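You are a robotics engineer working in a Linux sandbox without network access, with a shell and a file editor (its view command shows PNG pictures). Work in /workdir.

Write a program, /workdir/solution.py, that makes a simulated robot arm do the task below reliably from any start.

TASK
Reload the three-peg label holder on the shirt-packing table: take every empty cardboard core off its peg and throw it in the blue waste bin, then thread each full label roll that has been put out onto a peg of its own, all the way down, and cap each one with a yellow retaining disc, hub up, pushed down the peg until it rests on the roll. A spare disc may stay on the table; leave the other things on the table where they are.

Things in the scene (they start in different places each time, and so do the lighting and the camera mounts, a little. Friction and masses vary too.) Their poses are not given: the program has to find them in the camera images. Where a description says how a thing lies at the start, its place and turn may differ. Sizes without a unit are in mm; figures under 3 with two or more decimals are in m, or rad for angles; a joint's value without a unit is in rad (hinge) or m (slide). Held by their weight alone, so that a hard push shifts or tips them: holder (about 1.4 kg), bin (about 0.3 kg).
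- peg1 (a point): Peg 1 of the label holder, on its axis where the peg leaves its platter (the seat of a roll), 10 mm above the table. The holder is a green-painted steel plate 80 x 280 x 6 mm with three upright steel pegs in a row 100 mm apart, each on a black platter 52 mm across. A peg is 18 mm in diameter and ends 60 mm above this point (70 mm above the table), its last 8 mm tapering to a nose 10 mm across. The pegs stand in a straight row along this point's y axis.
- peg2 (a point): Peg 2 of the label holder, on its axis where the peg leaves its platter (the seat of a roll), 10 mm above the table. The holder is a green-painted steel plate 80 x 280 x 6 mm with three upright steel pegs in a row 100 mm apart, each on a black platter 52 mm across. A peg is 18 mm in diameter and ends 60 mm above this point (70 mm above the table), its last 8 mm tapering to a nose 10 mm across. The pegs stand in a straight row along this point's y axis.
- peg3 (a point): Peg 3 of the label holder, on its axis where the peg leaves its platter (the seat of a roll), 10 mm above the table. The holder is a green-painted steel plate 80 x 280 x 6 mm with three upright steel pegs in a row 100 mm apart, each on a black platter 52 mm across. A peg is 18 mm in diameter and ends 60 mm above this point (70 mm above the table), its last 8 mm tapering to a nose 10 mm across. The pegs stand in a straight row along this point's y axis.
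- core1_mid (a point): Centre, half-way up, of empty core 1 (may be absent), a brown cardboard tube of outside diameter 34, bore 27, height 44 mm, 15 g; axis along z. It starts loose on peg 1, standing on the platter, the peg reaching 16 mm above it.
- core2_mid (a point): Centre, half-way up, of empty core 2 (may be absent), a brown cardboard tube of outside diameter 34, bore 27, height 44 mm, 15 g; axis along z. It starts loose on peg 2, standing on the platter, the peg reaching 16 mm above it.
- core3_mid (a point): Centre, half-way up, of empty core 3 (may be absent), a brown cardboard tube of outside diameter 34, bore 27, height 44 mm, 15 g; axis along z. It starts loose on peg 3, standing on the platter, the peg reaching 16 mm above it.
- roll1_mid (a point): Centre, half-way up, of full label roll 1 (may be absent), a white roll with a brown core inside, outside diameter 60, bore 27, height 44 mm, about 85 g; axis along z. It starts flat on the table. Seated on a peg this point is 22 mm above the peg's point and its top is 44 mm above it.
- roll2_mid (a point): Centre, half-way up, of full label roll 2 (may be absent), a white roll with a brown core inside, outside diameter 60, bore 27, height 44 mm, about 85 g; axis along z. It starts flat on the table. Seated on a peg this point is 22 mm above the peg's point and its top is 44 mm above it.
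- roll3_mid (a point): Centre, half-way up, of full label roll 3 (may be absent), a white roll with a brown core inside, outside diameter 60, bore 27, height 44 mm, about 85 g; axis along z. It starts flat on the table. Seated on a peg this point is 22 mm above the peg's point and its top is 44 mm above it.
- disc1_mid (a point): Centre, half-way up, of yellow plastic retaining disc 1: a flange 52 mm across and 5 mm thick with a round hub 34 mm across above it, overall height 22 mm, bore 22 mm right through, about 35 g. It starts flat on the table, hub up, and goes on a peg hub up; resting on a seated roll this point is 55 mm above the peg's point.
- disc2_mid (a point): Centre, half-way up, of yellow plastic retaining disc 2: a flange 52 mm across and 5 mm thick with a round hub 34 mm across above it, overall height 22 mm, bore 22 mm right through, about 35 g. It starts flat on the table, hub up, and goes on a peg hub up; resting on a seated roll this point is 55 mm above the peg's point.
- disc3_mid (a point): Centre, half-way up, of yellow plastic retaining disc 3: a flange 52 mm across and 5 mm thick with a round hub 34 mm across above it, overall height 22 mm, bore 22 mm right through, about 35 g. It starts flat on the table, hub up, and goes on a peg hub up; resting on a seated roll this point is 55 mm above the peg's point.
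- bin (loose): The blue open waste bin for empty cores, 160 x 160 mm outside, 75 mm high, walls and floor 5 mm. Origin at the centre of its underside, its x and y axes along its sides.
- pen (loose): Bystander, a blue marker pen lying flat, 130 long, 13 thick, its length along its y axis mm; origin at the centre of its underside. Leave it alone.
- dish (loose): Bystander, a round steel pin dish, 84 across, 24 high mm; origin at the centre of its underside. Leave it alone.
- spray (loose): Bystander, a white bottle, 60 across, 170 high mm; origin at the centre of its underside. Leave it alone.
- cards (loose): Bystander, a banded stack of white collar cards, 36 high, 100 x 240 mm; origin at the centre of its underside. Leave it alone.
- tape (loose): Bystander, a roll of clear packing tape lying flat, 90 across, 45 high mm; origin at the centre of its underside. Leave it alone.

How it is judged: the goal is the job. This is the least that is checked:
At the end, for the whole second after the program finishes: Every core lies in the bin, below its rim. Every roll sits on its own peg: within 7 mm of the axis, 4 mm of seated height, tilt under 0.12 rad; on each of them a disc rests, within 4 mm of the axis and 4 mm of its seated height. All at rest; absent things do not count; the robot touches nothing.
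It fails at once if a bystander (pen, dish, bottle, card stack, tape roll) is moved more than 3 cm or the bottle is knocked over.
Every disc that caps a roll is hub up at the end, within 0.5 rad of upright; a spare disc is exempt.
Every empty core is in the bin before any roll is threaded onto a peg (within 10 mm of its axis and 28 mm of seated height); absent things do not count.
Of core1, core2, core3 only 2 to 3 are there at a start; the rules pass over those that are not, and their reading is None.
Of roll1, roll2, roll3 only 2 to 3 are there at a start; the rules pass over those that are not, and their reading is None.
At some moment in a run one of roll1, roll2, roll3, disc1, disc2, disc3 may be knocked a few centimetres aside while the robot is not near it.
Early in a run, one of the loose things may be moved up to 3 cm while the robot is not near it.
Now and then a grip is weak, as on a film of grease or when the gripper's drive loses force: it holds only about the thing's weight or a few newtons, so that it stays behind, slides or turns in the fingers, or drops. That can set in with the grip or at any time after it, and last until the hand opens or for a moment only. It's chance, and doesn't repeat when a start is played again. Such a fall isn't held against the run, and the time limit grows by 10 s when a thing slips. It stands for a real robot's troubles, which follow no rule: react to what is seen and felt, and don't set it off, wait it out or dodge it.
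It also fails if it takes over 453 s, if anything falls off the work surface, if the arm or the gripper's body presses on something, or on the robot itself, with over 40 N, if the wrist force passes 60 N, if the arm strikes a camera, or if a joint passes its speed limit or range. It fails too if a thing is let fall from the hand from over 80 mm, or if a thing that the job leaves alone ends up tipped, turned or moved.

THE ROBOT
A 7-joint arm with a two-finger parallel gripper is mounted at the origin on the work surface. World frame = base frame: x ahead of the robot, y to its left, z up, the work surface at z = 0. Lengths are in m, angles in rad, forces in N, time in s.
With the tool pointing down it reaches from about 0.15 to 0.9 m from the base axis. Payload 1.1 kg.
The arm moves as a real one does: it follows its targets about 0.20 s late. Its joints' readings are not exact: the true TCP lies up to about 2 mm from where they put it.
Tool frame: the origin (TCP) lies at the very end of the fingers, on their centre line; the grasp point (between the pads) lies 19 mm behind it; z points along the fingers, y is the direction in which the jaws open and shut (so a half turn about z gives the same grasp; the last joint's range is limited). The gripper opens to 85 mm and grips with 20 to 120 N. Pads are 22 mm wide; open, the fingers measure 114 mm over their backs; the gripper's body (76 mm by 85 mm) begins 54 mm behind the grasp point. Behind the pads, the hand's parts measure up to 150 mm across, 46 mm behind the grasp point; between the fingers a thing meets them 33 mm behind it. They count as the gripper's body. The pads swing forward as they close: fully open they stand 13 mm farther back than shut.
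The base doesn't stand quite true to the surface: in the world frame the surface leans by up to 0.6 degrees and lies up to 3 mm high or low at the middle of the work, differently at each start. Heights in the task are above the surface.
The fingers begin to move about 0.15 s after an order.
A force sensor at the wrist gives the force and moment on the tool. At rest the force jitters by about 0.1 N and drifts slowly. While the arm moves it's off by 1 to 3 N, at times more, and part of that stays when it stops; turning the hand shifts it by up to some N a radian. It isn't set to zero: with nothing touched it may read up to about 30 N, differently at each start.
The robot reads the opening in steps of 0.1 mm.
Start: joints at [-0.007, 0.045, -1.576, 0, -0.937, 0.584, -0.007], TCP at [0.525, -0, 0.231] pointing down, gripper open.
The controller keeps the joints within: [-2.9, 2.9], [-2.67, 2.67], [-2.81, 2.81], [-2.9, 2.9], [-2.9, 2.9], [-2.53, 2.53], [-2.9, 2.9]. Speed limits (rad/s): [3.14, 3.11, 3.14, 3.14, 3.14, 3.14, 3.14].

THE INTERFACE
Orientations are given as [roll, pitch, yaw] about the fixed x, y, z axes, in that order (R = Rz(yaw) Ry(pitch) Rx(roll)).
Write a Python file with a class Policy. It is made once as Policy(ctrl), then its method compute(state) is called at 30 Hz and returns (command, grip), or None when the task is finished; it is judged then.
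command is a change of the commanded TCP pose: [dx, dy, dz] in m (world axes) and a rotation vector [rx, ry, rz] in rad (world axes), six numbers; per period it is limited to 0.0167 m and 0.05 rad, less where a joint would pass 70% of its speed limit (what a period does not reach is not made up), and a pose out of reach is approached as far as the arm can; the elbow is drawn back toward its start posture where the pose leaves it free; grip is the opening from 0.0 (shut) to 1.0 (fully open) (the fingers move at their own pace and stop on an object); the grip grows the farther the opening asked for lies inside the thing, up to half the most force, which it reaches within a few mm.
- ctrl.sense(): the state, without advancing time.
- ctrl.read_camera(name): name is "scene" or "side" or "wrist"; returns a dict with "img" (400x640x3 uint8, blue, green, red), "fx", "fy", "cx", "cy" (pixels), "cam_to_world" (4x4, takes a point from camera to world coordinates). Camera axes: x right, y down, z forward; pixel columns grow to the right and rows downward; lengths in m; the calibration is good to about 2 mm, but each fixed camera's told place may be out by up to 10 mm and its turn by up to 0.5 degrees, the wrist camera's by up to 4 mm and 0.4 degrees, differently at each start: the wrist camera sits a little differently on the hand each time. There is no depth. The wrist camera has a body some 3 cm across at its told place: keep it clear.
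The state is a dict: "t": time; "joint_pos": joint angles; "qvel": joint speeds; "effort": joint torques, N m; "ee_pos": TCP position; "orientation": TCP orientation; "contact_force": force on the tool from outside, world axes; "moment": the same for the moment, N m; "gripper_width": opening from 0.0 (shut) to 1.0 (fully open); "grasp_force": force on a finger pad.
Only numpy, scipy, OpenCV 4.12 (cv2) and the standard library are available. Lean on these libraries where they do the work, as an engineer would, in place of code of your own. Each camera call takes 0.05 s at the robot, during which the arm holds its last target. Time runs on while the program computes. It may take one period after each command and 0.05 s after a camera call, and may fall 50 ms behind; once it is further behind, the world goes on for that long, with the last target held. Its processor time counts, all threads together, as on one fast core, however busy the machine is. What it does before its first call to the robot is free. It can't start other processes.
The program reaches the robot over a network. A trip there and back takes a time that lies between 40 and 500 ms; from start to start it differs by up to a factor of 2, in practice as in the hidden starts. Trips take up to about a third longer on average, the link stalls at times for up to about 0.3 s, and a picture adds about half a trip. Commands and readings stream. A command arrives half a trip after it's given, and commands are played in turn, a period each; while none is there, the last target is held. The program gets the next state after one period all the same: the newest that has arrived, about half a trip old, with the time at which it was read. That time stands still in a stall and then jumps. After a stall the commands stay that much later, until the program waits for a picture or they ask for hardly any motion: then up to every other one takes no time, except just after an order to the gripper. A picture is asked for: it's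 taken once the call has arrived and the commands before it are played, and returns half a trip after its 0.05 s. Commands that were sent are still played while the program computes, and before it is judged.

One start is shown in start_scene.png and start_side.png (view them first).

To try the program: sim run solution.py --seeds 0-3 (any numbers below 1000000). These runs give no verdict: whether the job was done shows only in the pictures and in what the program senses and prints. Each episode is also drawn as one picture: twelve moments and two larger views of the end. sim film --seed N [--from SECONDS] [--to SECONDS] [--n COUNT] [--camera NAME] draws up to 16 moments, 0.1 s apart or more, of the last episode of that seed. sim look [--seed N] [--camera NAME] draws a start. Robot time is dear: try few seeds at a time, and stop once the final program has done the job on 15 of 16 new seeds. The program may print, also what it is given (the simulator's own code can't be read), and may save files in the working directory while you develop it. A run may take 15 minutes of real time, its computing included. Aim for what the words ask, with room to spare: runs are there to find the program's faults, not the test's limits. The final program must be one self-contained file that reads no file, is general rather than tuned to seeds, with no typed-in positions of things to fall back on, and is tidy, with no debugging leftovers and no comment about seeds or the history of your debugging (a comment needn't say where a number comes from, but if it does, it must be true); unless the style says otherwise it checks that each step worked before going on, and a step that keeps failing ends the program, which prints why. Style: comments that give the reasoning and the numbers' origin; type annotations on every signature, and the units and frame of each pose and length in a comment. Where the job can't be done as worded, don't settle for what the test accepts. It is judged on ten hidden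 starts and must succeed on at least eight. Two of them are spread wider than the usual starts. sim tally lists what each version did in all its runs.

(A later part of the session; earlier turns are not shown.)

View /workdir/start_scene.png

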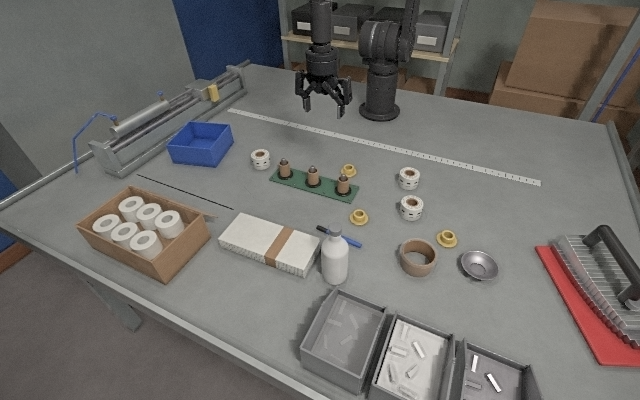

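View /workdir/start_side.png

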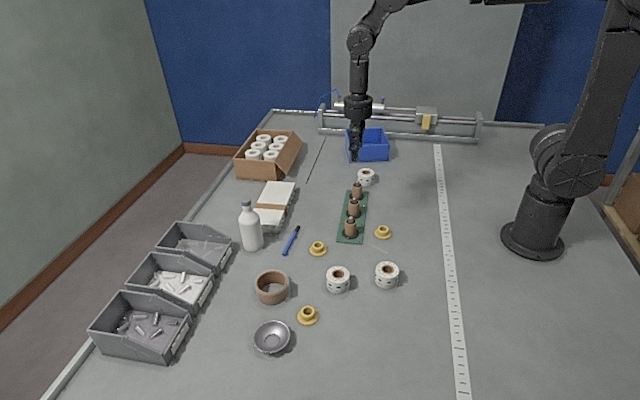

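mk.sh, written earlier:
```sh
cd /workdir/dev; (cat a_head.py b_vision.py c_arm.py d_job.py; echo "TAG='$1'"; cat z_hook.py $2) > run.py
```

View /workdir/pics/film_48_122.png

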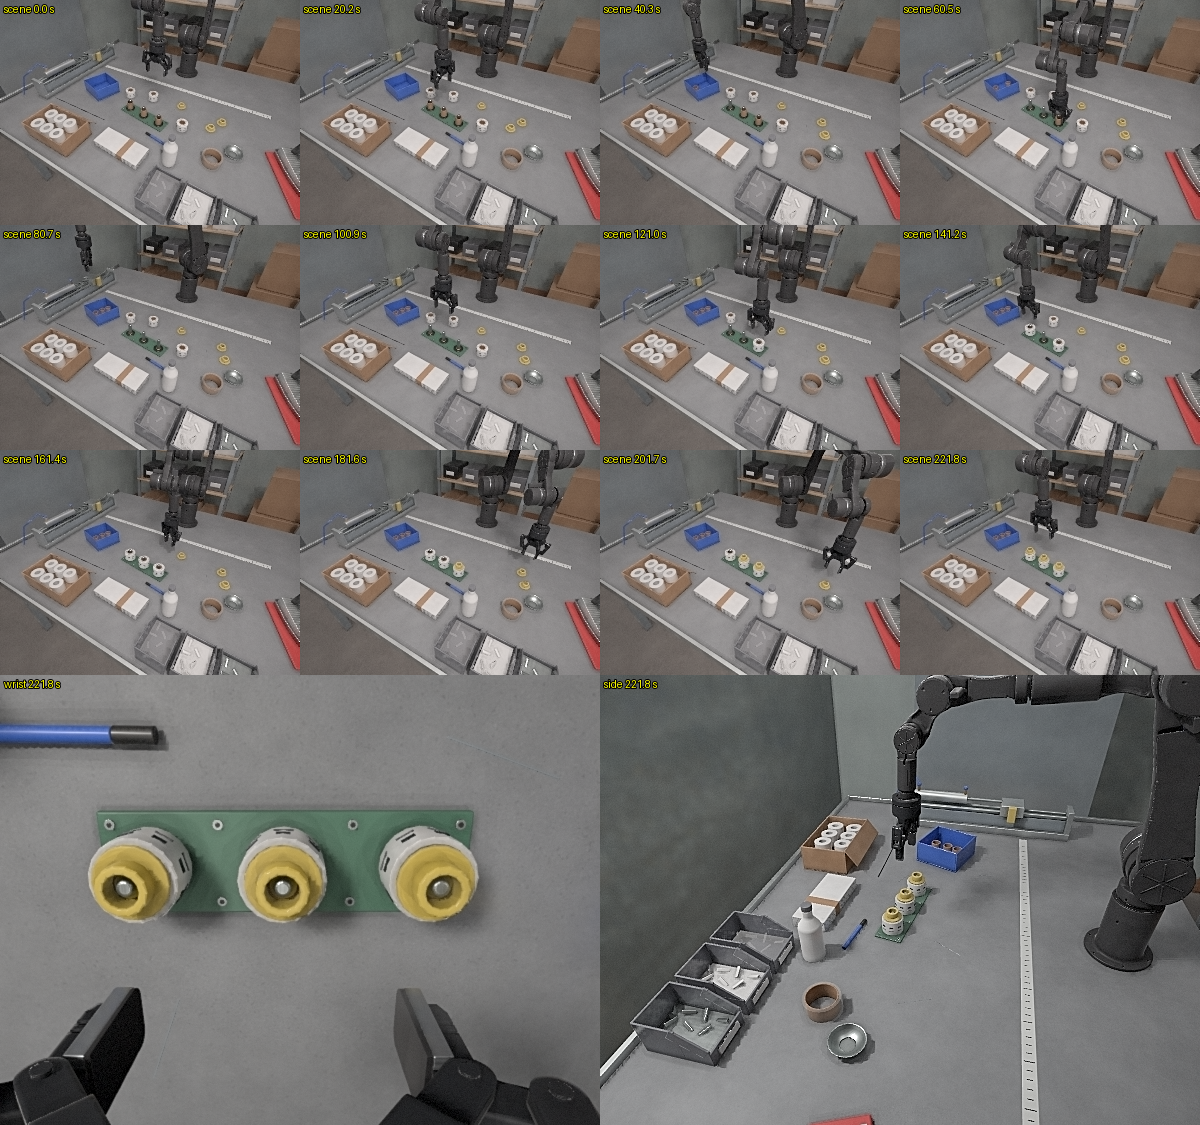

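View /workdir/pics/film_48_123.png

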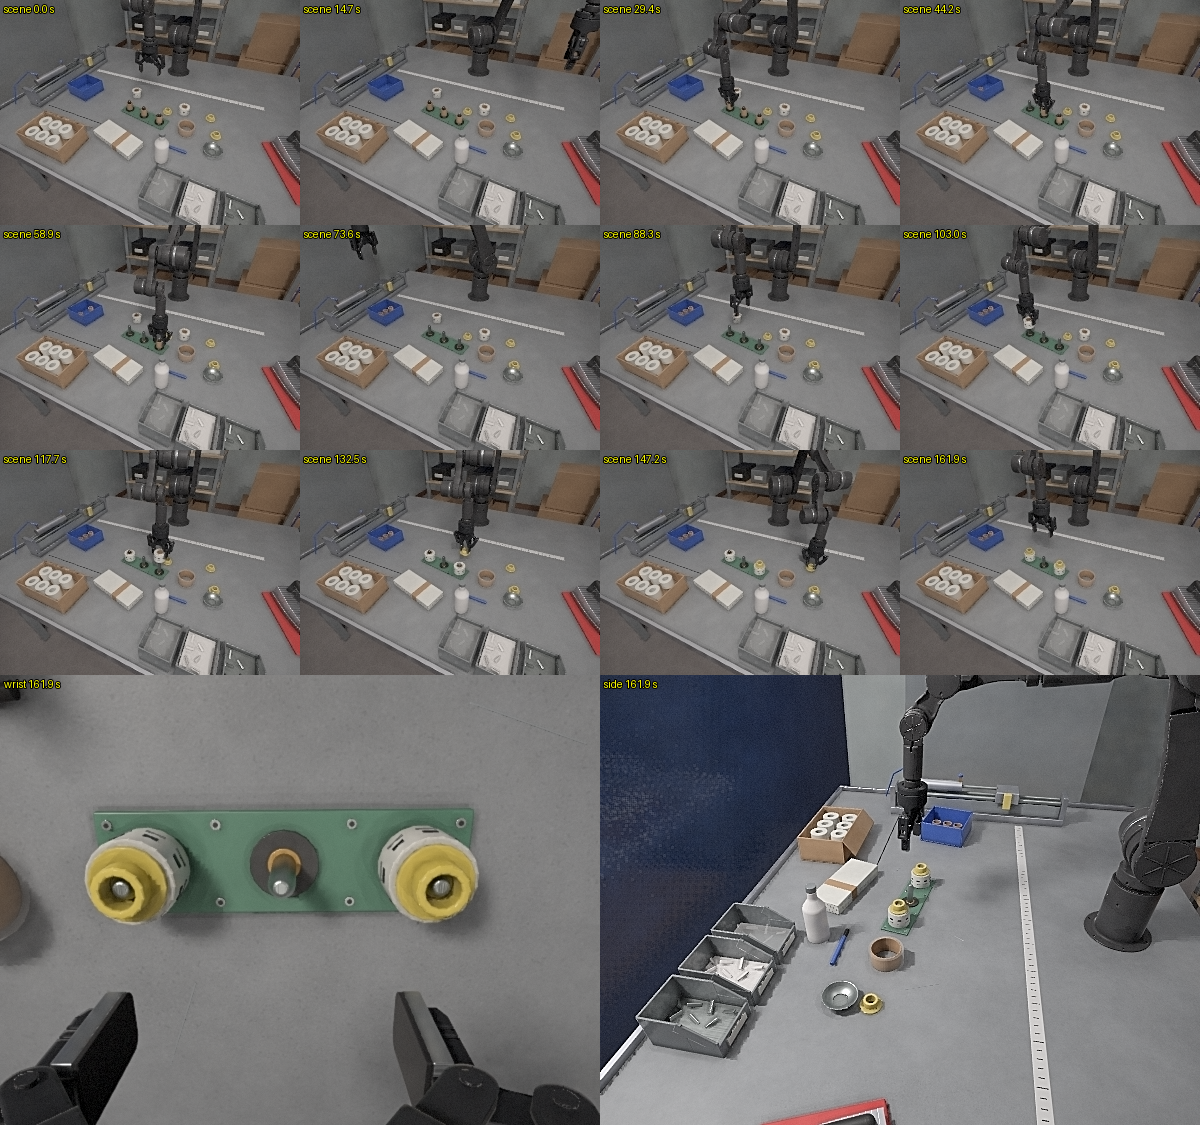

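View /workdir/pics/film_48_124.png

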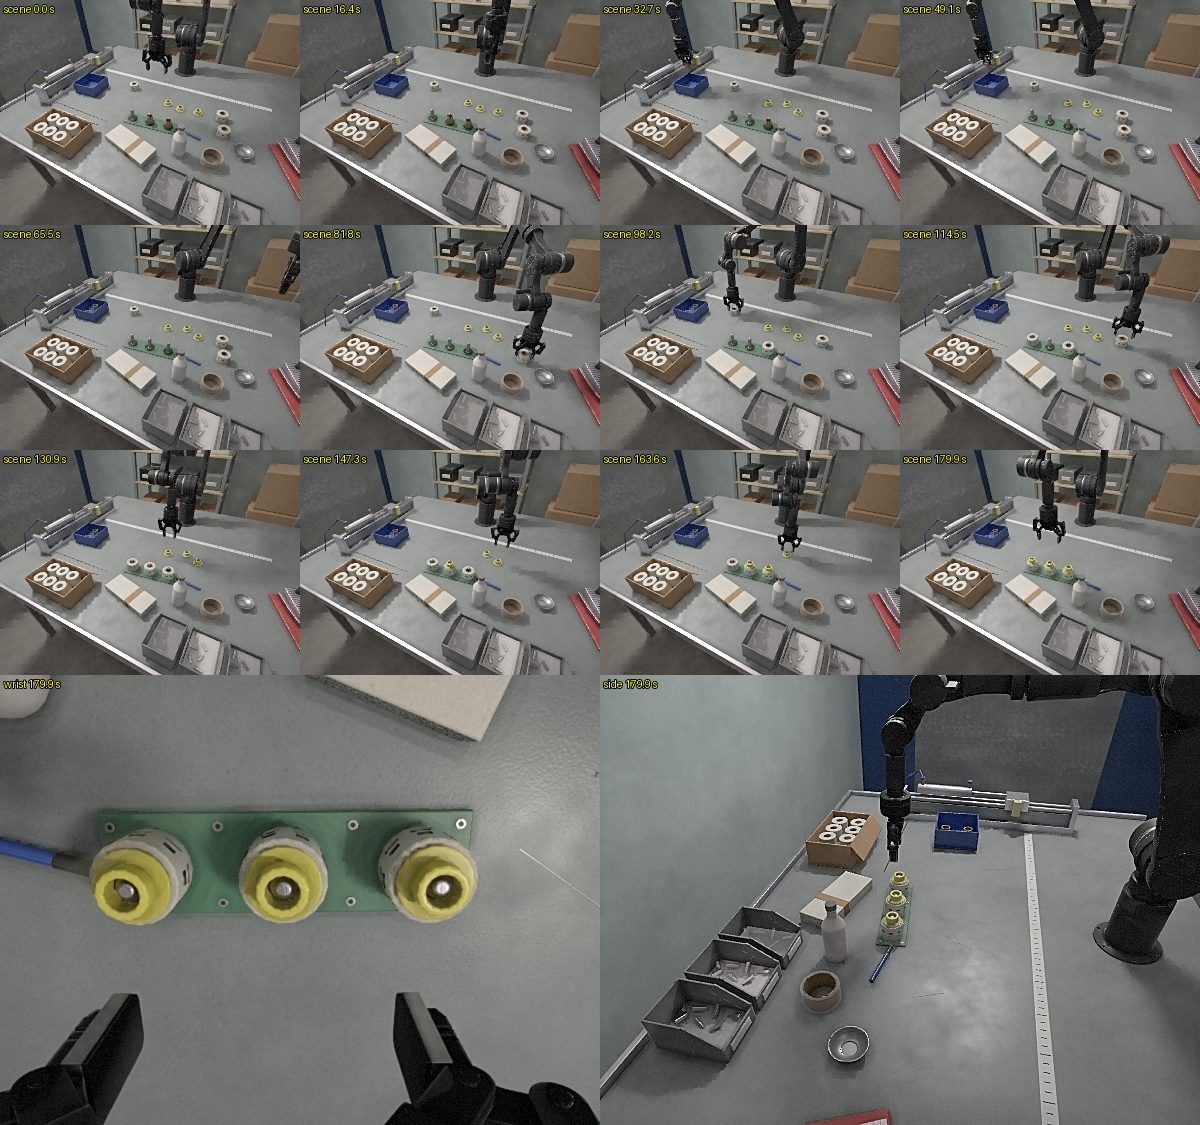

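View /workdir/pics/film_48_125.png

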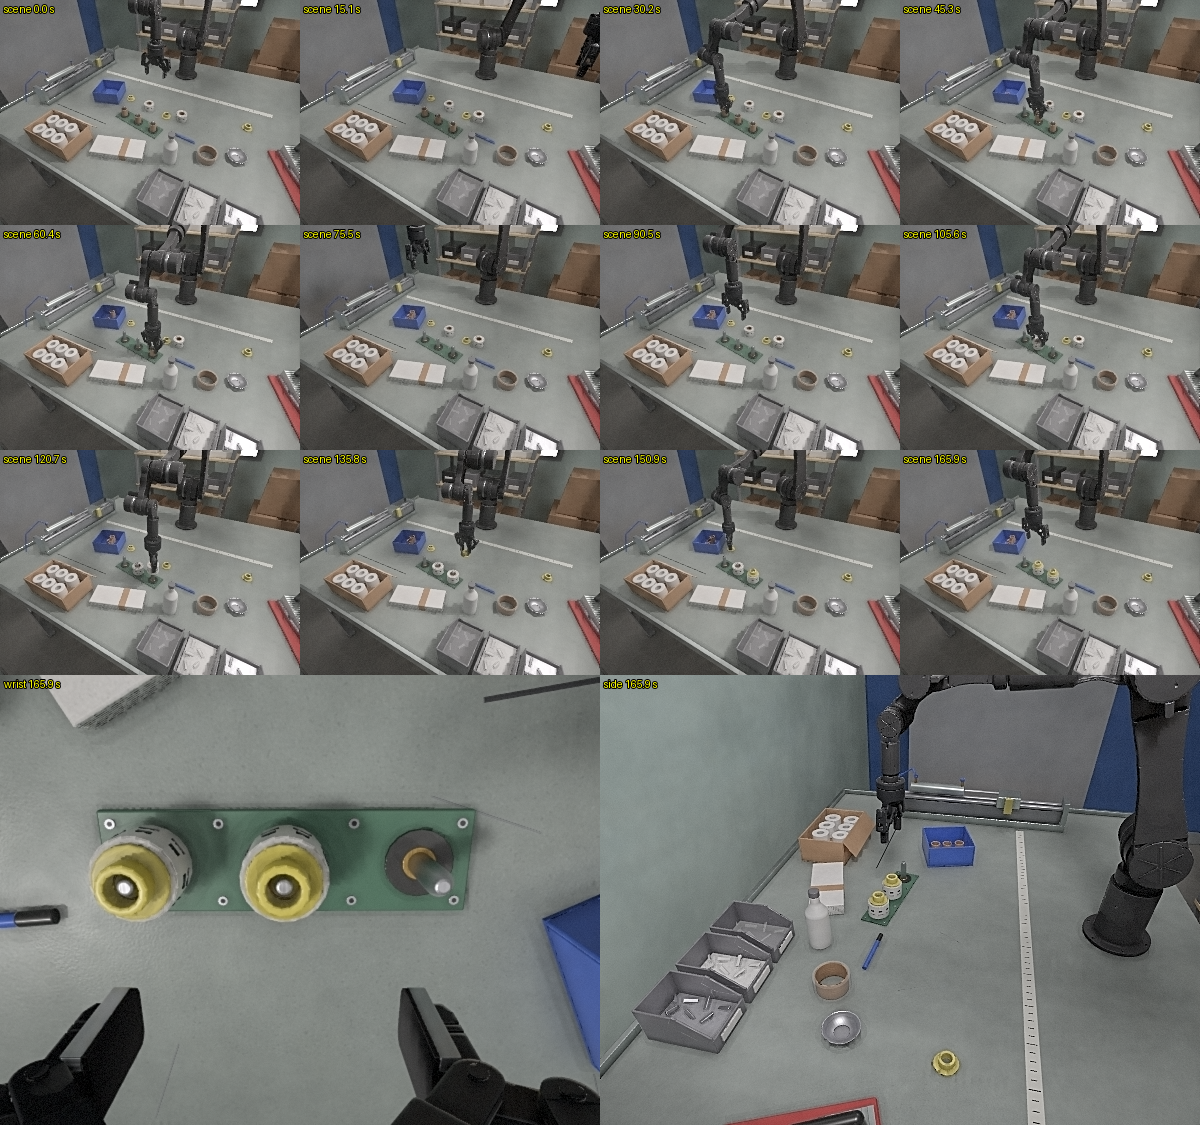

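```bash
cd /workdir && sim run solution.py --seeds 126-129; sim tally | tail -1
```

```text
seed 126: ran (149.78 s, 3.06 s of it while the program computed)
  peaks (forces smoothed over 0.04 s; joint_speed as a share of its limit): {'wrist_N': 14.96, 'joint_speed': 0.47}
  printed:
      22.2 s  pegs: bare, core, core; on the table: roll, roll, disc, disc, disc
      37.7 s  1 of 2 cores in the bin
      53.8 s  2 of 2 cores in the bin
      74.8 s  pegs: bare, bare, bare; on the table: roll, roll, disc, disc, disc
      93.7 s  roll on peg 2
     114.2 s  roll on peg 3
     130.2 s  disc on peg 3
     146.4 s  disc on peg 2
     148.2 s  done; pegs: bare, capped, capped; 2 cores in the bin
seed 127: ran (196.82 s, 3.27 s of it while the program computed)
  peaks (forces smoothed over 0.04 s; joint_speed as a share of its limit): {'wrist_N': 14.63, 'joint_speed': 0.4}
  printed:
      21.7 s  pegs: core, core, core; on the table: roll, roll, roll, disc, disc, disc
      36.5 s  1 of 3 cores in the bin
      50.6 s  2 of 3 cores in the bin
      65.5 s  3 of 3 cores in the bin
      86.7 s  pegs: bare, bare, bare; on the table: roll, roll, roll, disc, disc, disc
     104.2 s  roll on peg 3
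     121.9 s  roll on peg 2
     141.9 s  roll on peg 1
     158.5 s  disc on peg 2
     175.3 s  disc on peg 3
     192.8 s  disc on peg 1
     195.3 s  done; pegs: capped, capped, capped; 3 cores in the bin
seed 128: stopped at 100.11 s: the force at the wrist passed 60 N (100.11 s, 2.38 s of it while the program computed)
  peaks (forces smoothed over 0.04 s; joint_speed as a share of its limit): {'wrist_N': 60.24, 'joint_speed': 0.41}
  printed:
      24.1 s  pegs: core, core, bare; on the table: roll, roll, disc, roll, disc, disc
      40.1 s  setback: the core is not to be seen in the bin
      80.7 s  pegs: bare, core, bare; on the table: roll, roll, disc, roll, disc, disc
      96.3 s  setback: something is in the way
seed 129: ran (190.98 s, 2.97 s of it while the program computed)
  peaks (forces smoothed over 0.04 s; joint_speed as a share of its limit): {'wrist_N': 17.89, 'joint_speed': 0.44}
  printed:
      22.1 s  pegs: core, core, bare; on the table: roll, disc, roll, disc, roll, disc
      36.9 s  1 of 2 cores in the bin
      51.6 s  2 of 2 cores in the bin
      72.8 s  pegs: bare, bare, bare; on the table: roll, disc, roll, disc, disc, roll
      91.1 s  roll on peg 3
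     110.3 s  roll on peg 2
     130.6 s  roll on peg 1
     149.3 s  disc on peg 2
     167.7 s  disc on peg 3
     187.0 s  disc on peg 1
     189.4 s  done; pegs: capped, capped, capped; 2 cores in the bin
seed 126 drawn, picture: /workdir/pics/film_52_126.png
seed 127 drawn, picture: /workdir/pics/film_52_127.png
seed 128 drawn, picture: /workdir/pics/film_52_128.png
seed 129 drawn, picture: /workdir/pics/film_52_129.png
4 run
version 18, solution.py as it stands: 12 runs, on seeds 118-129; peak wrist force 60 N, highest fall 19 mm, largest shift of a thing to be left alone 0 mm
```

View /workdir/pics/film_52_128.png

View /workdir/pics/film_52_126.png

View /workdir/pics/film_52_127.png

View /workdir/pics/film_52_129.png

```bash
cd /workdir && md5sum solution.py; sim film --seed 128 --from 27 --to 41 --n 16 --camera wrist; sim film --seed 128 --from 89 --to 100.1 --n 16 --camera wrist; sim film --seed 128 --from 93 --to 100.1 --n 16 --camera scene
```

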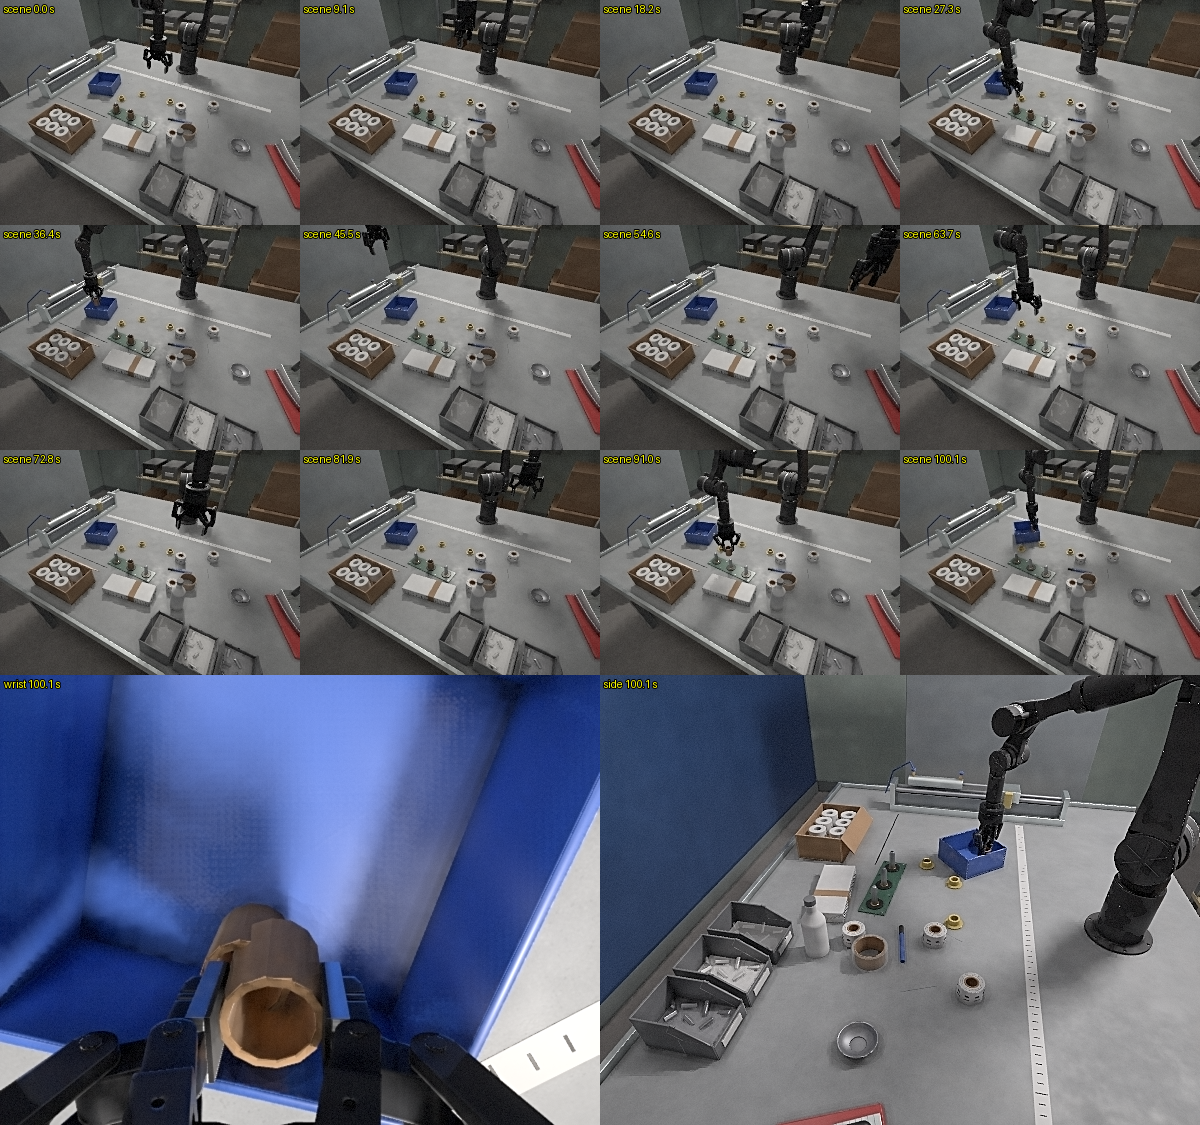

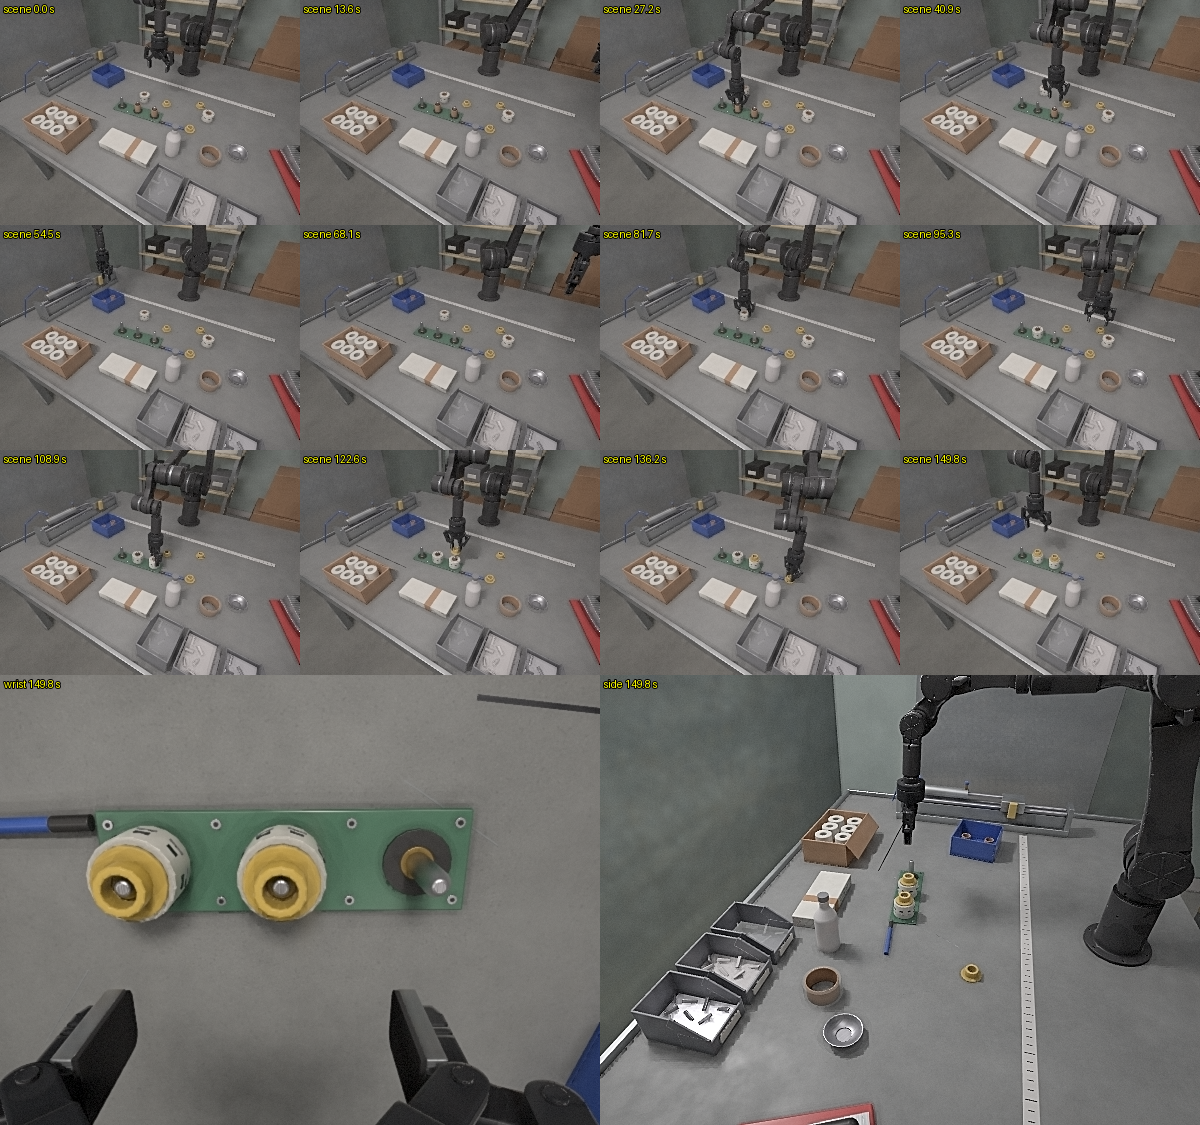

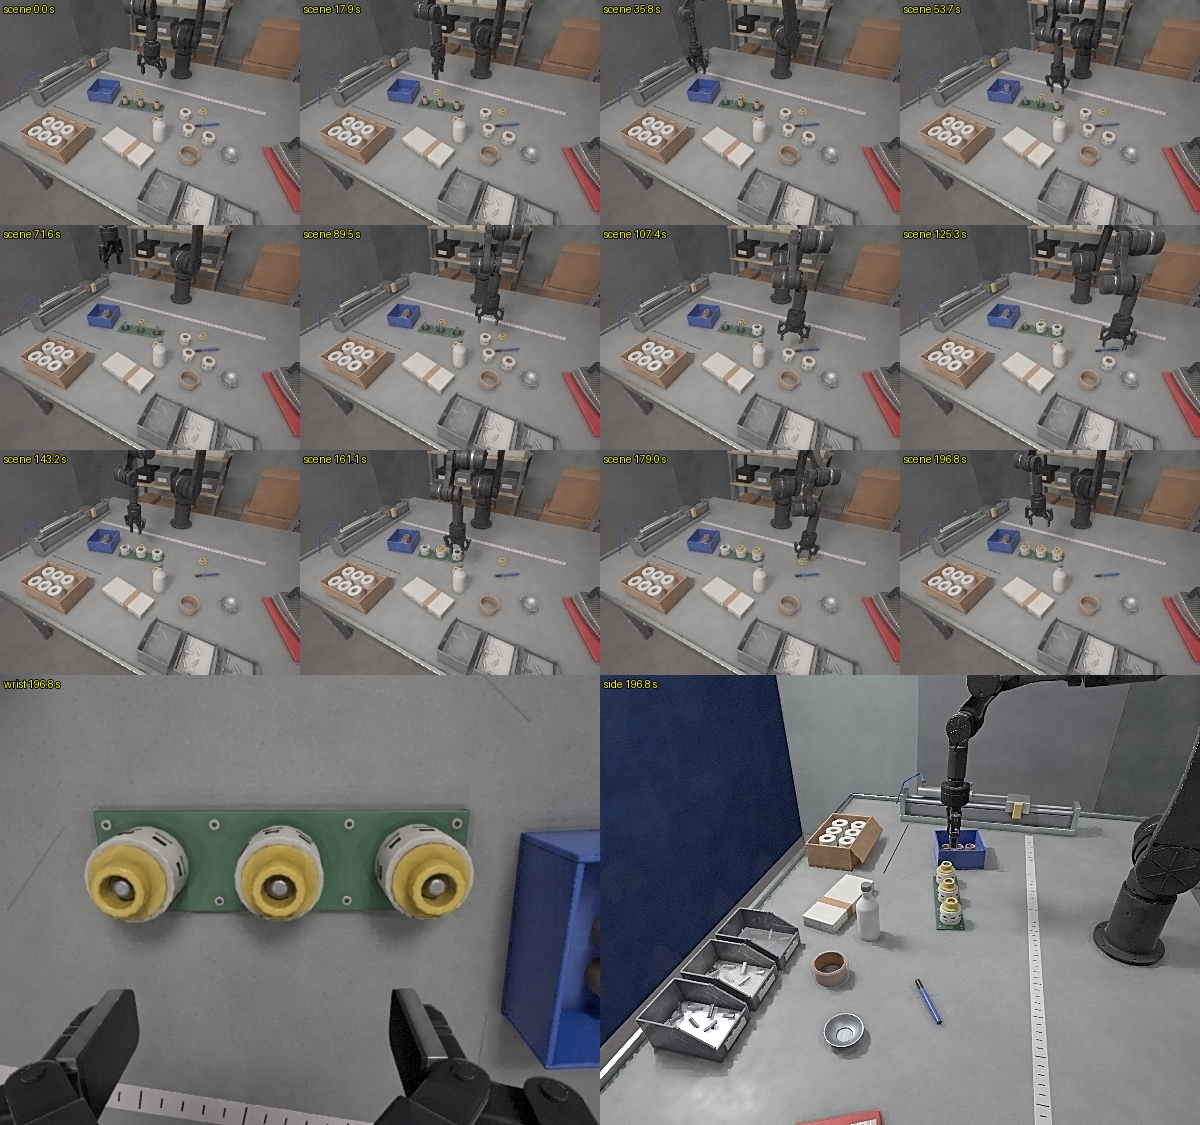

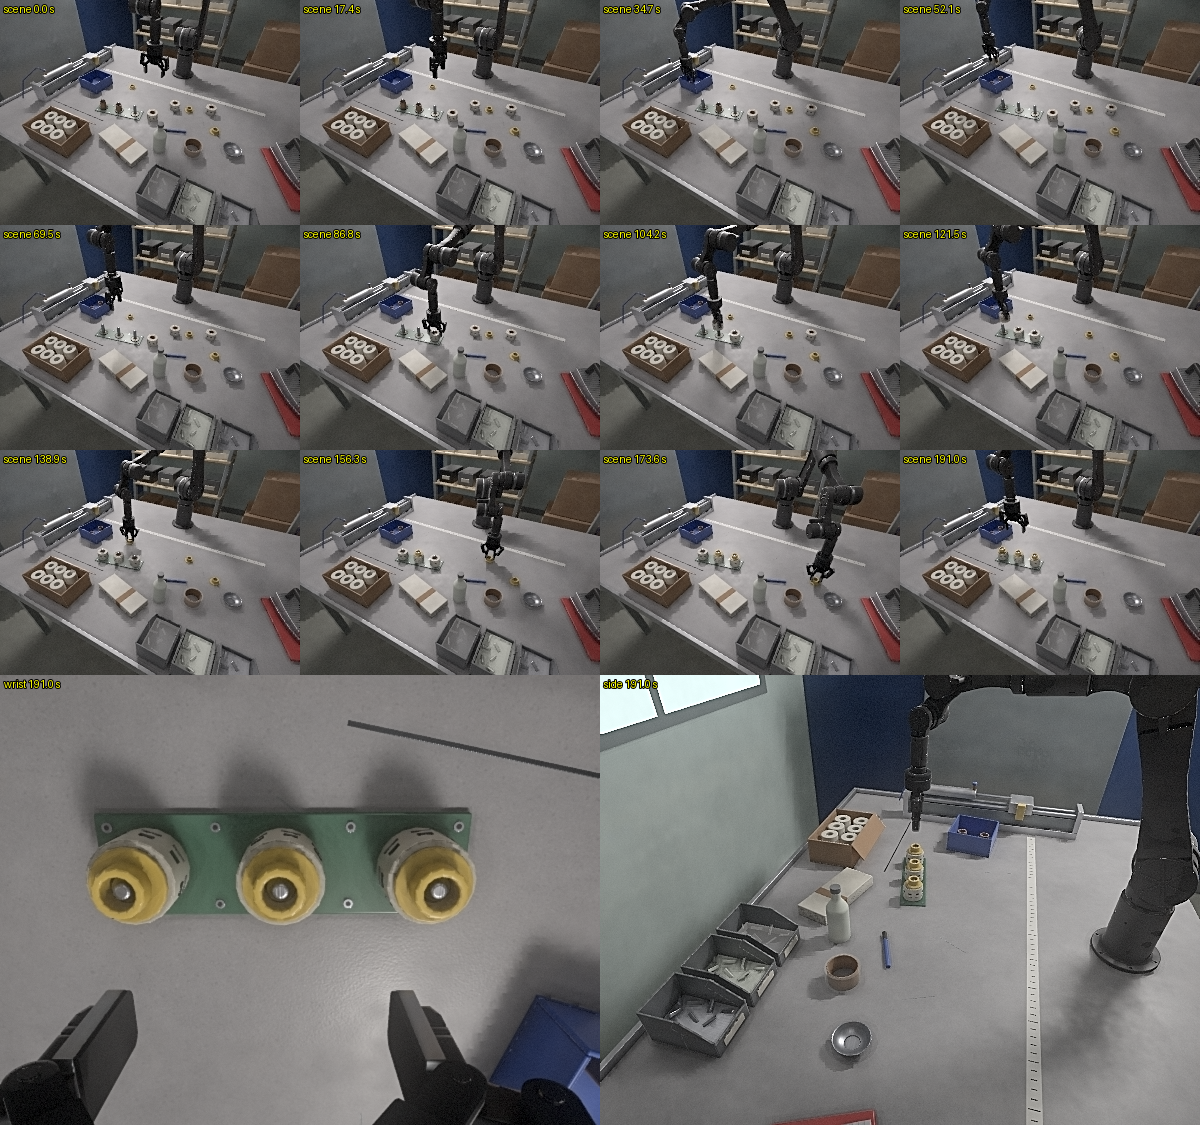

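```text
8bb6503c2a94314431edb7d023fa0b04  solution.py
picture: /workdir/pics/part_10_128.png
picture: /workdir/pics/part_11_128.png
picture: /workdir/pics/part_12_128.png
```

View /workdir/pics/part_10_128.png

View /workdir/pics/part_11_128.png

```bash
cd /workdir && cat > dev/h_one.py <<'EOF'

def _only(s):
    yield from s.survey()
    try: yield from s.next_step()
    except Setback as e: print(e)
    for yaw in (np.pi/2,-np.pi/2):
        g=flat_pose(*s.bin[:2,3],yaw_of(s.bin)+yaw)
        yield from s.travel(tool_pose(apply(g,(-.01,0,.17)),yaw_of(g))); yield from s.arm.look()
Job.run=_only
EOF
sh dev/mk.sh i h_one.py && sim run dev/run.py --seeds 128
```

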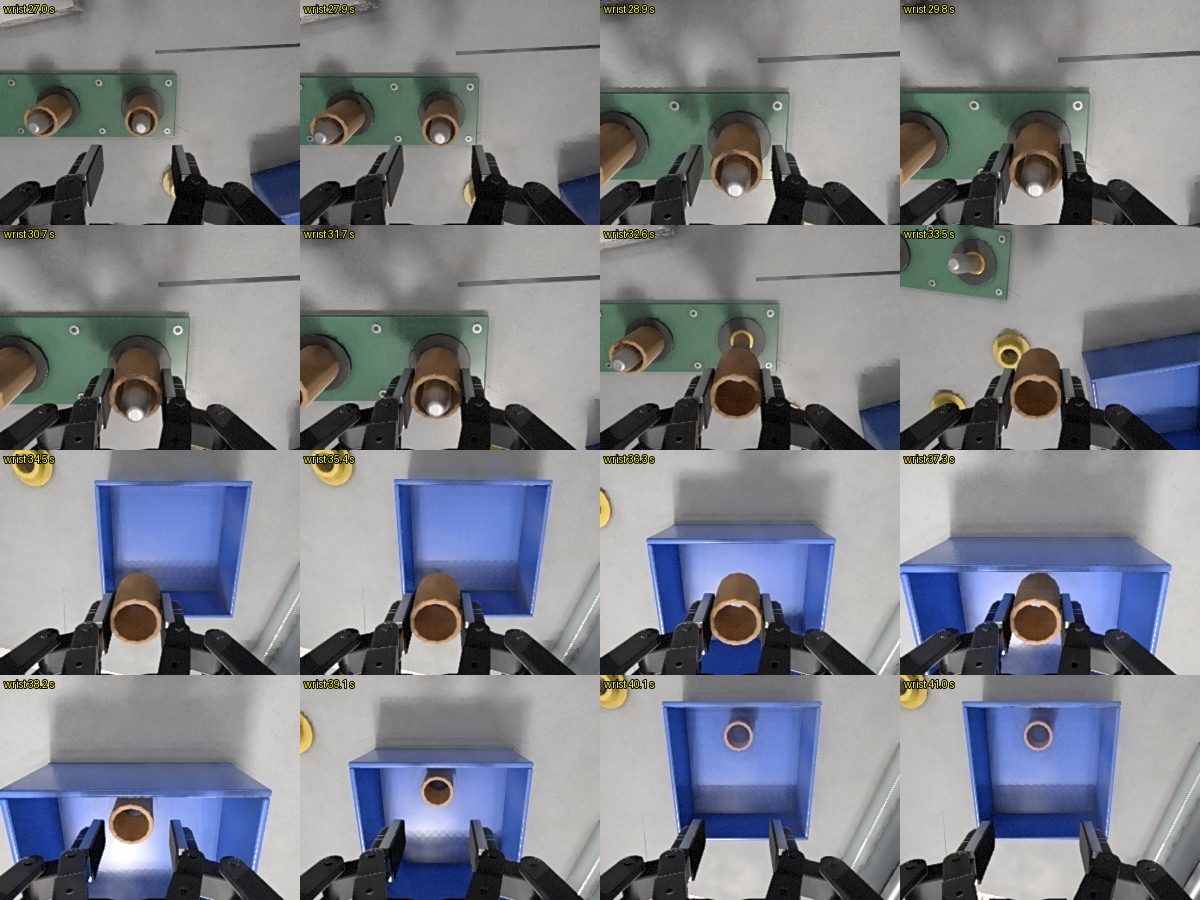

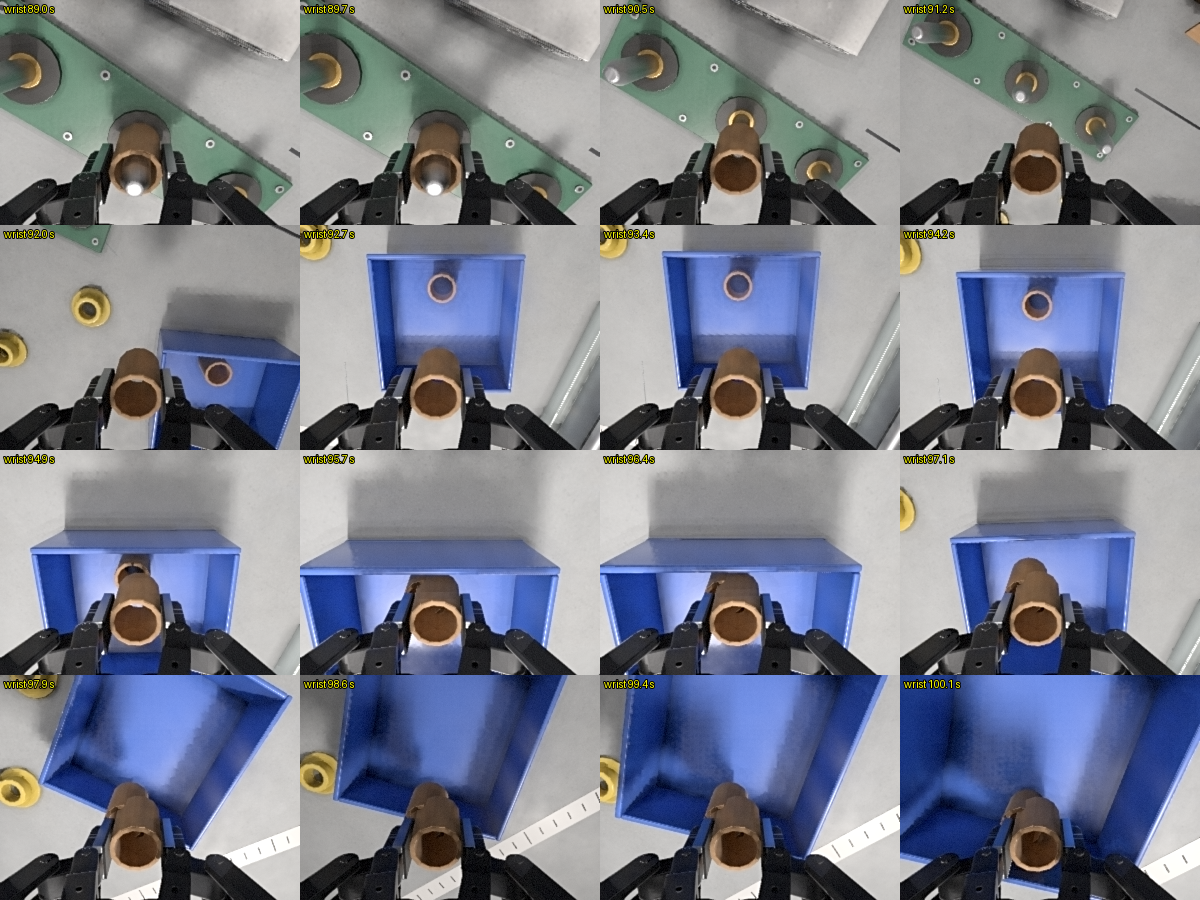

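```text
seed 128: ran (50.08 s, 1.44 s of it while the program computed)
  peaks (forces smoothed over 0.04 s; joint_speed as a share of its limit): {'wrist_N': 8.56, 'joint_speed': 0.41}
  printed:
             # hue 40.4580078125
             # trim [ 0.24 -0.14  0.6 ]
             # calib 35 35 [-4.12  2.72 -0.02 -2.3   3.77  1.38 -1.29  2.76  4.02  1.29 -0.02  0.86] 0.16
             # peg 0 brown 1.0
             # peg 0 brown 0.86
             # peg 1 brown 0.9
             # peg 1 brown 0.94
             # peg 2 brown 0.09
             # peg 2 brown 0.15
             # bin 1 [ 0.503  -0.3888] 0.278 1.59
             # bottle [0.775 0.23  0.   ] 42.86811 21.47416 [0.805 0.18  0.   ]
      24.0 s  pegs: core, core, bare; on the table: roll, roll, disc, roll, disc, disc
             # [('roll', [693.0, 174.0, 22.0], 0.11), ('roll', [485.0, 137.0, 22.0], 0.12), ('disc', [443.0, 54.0, 11.0], 0.15), ('roll', [384.0, 296.0, 22.0], 0.17), ('disc', [557.0, -227.0, 11.0], 0.29), ('disc', [458.0, -137.0, 11.0], 0.3)]
             # refit 6 [-0.06 -0.04 -0.05] 0.08
             # peg 0 brown 1.0
             # grip 31.1 59.3
             # bin 1 [ 0.5084 -0.42  ] 0.276 0.72
             # bin 1 [ 0.5085 -0.4202] 0.275 0.83
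             # bin fill 99 0
    the core is not to be seen in the bin
    /workdir/dev/log/i_78089.pkl wall 78 in pictures 19 15 trip 0.5640769230769207
seed 128 drawn, picture: /workdir/pics/film_53_128.png
1 run
```

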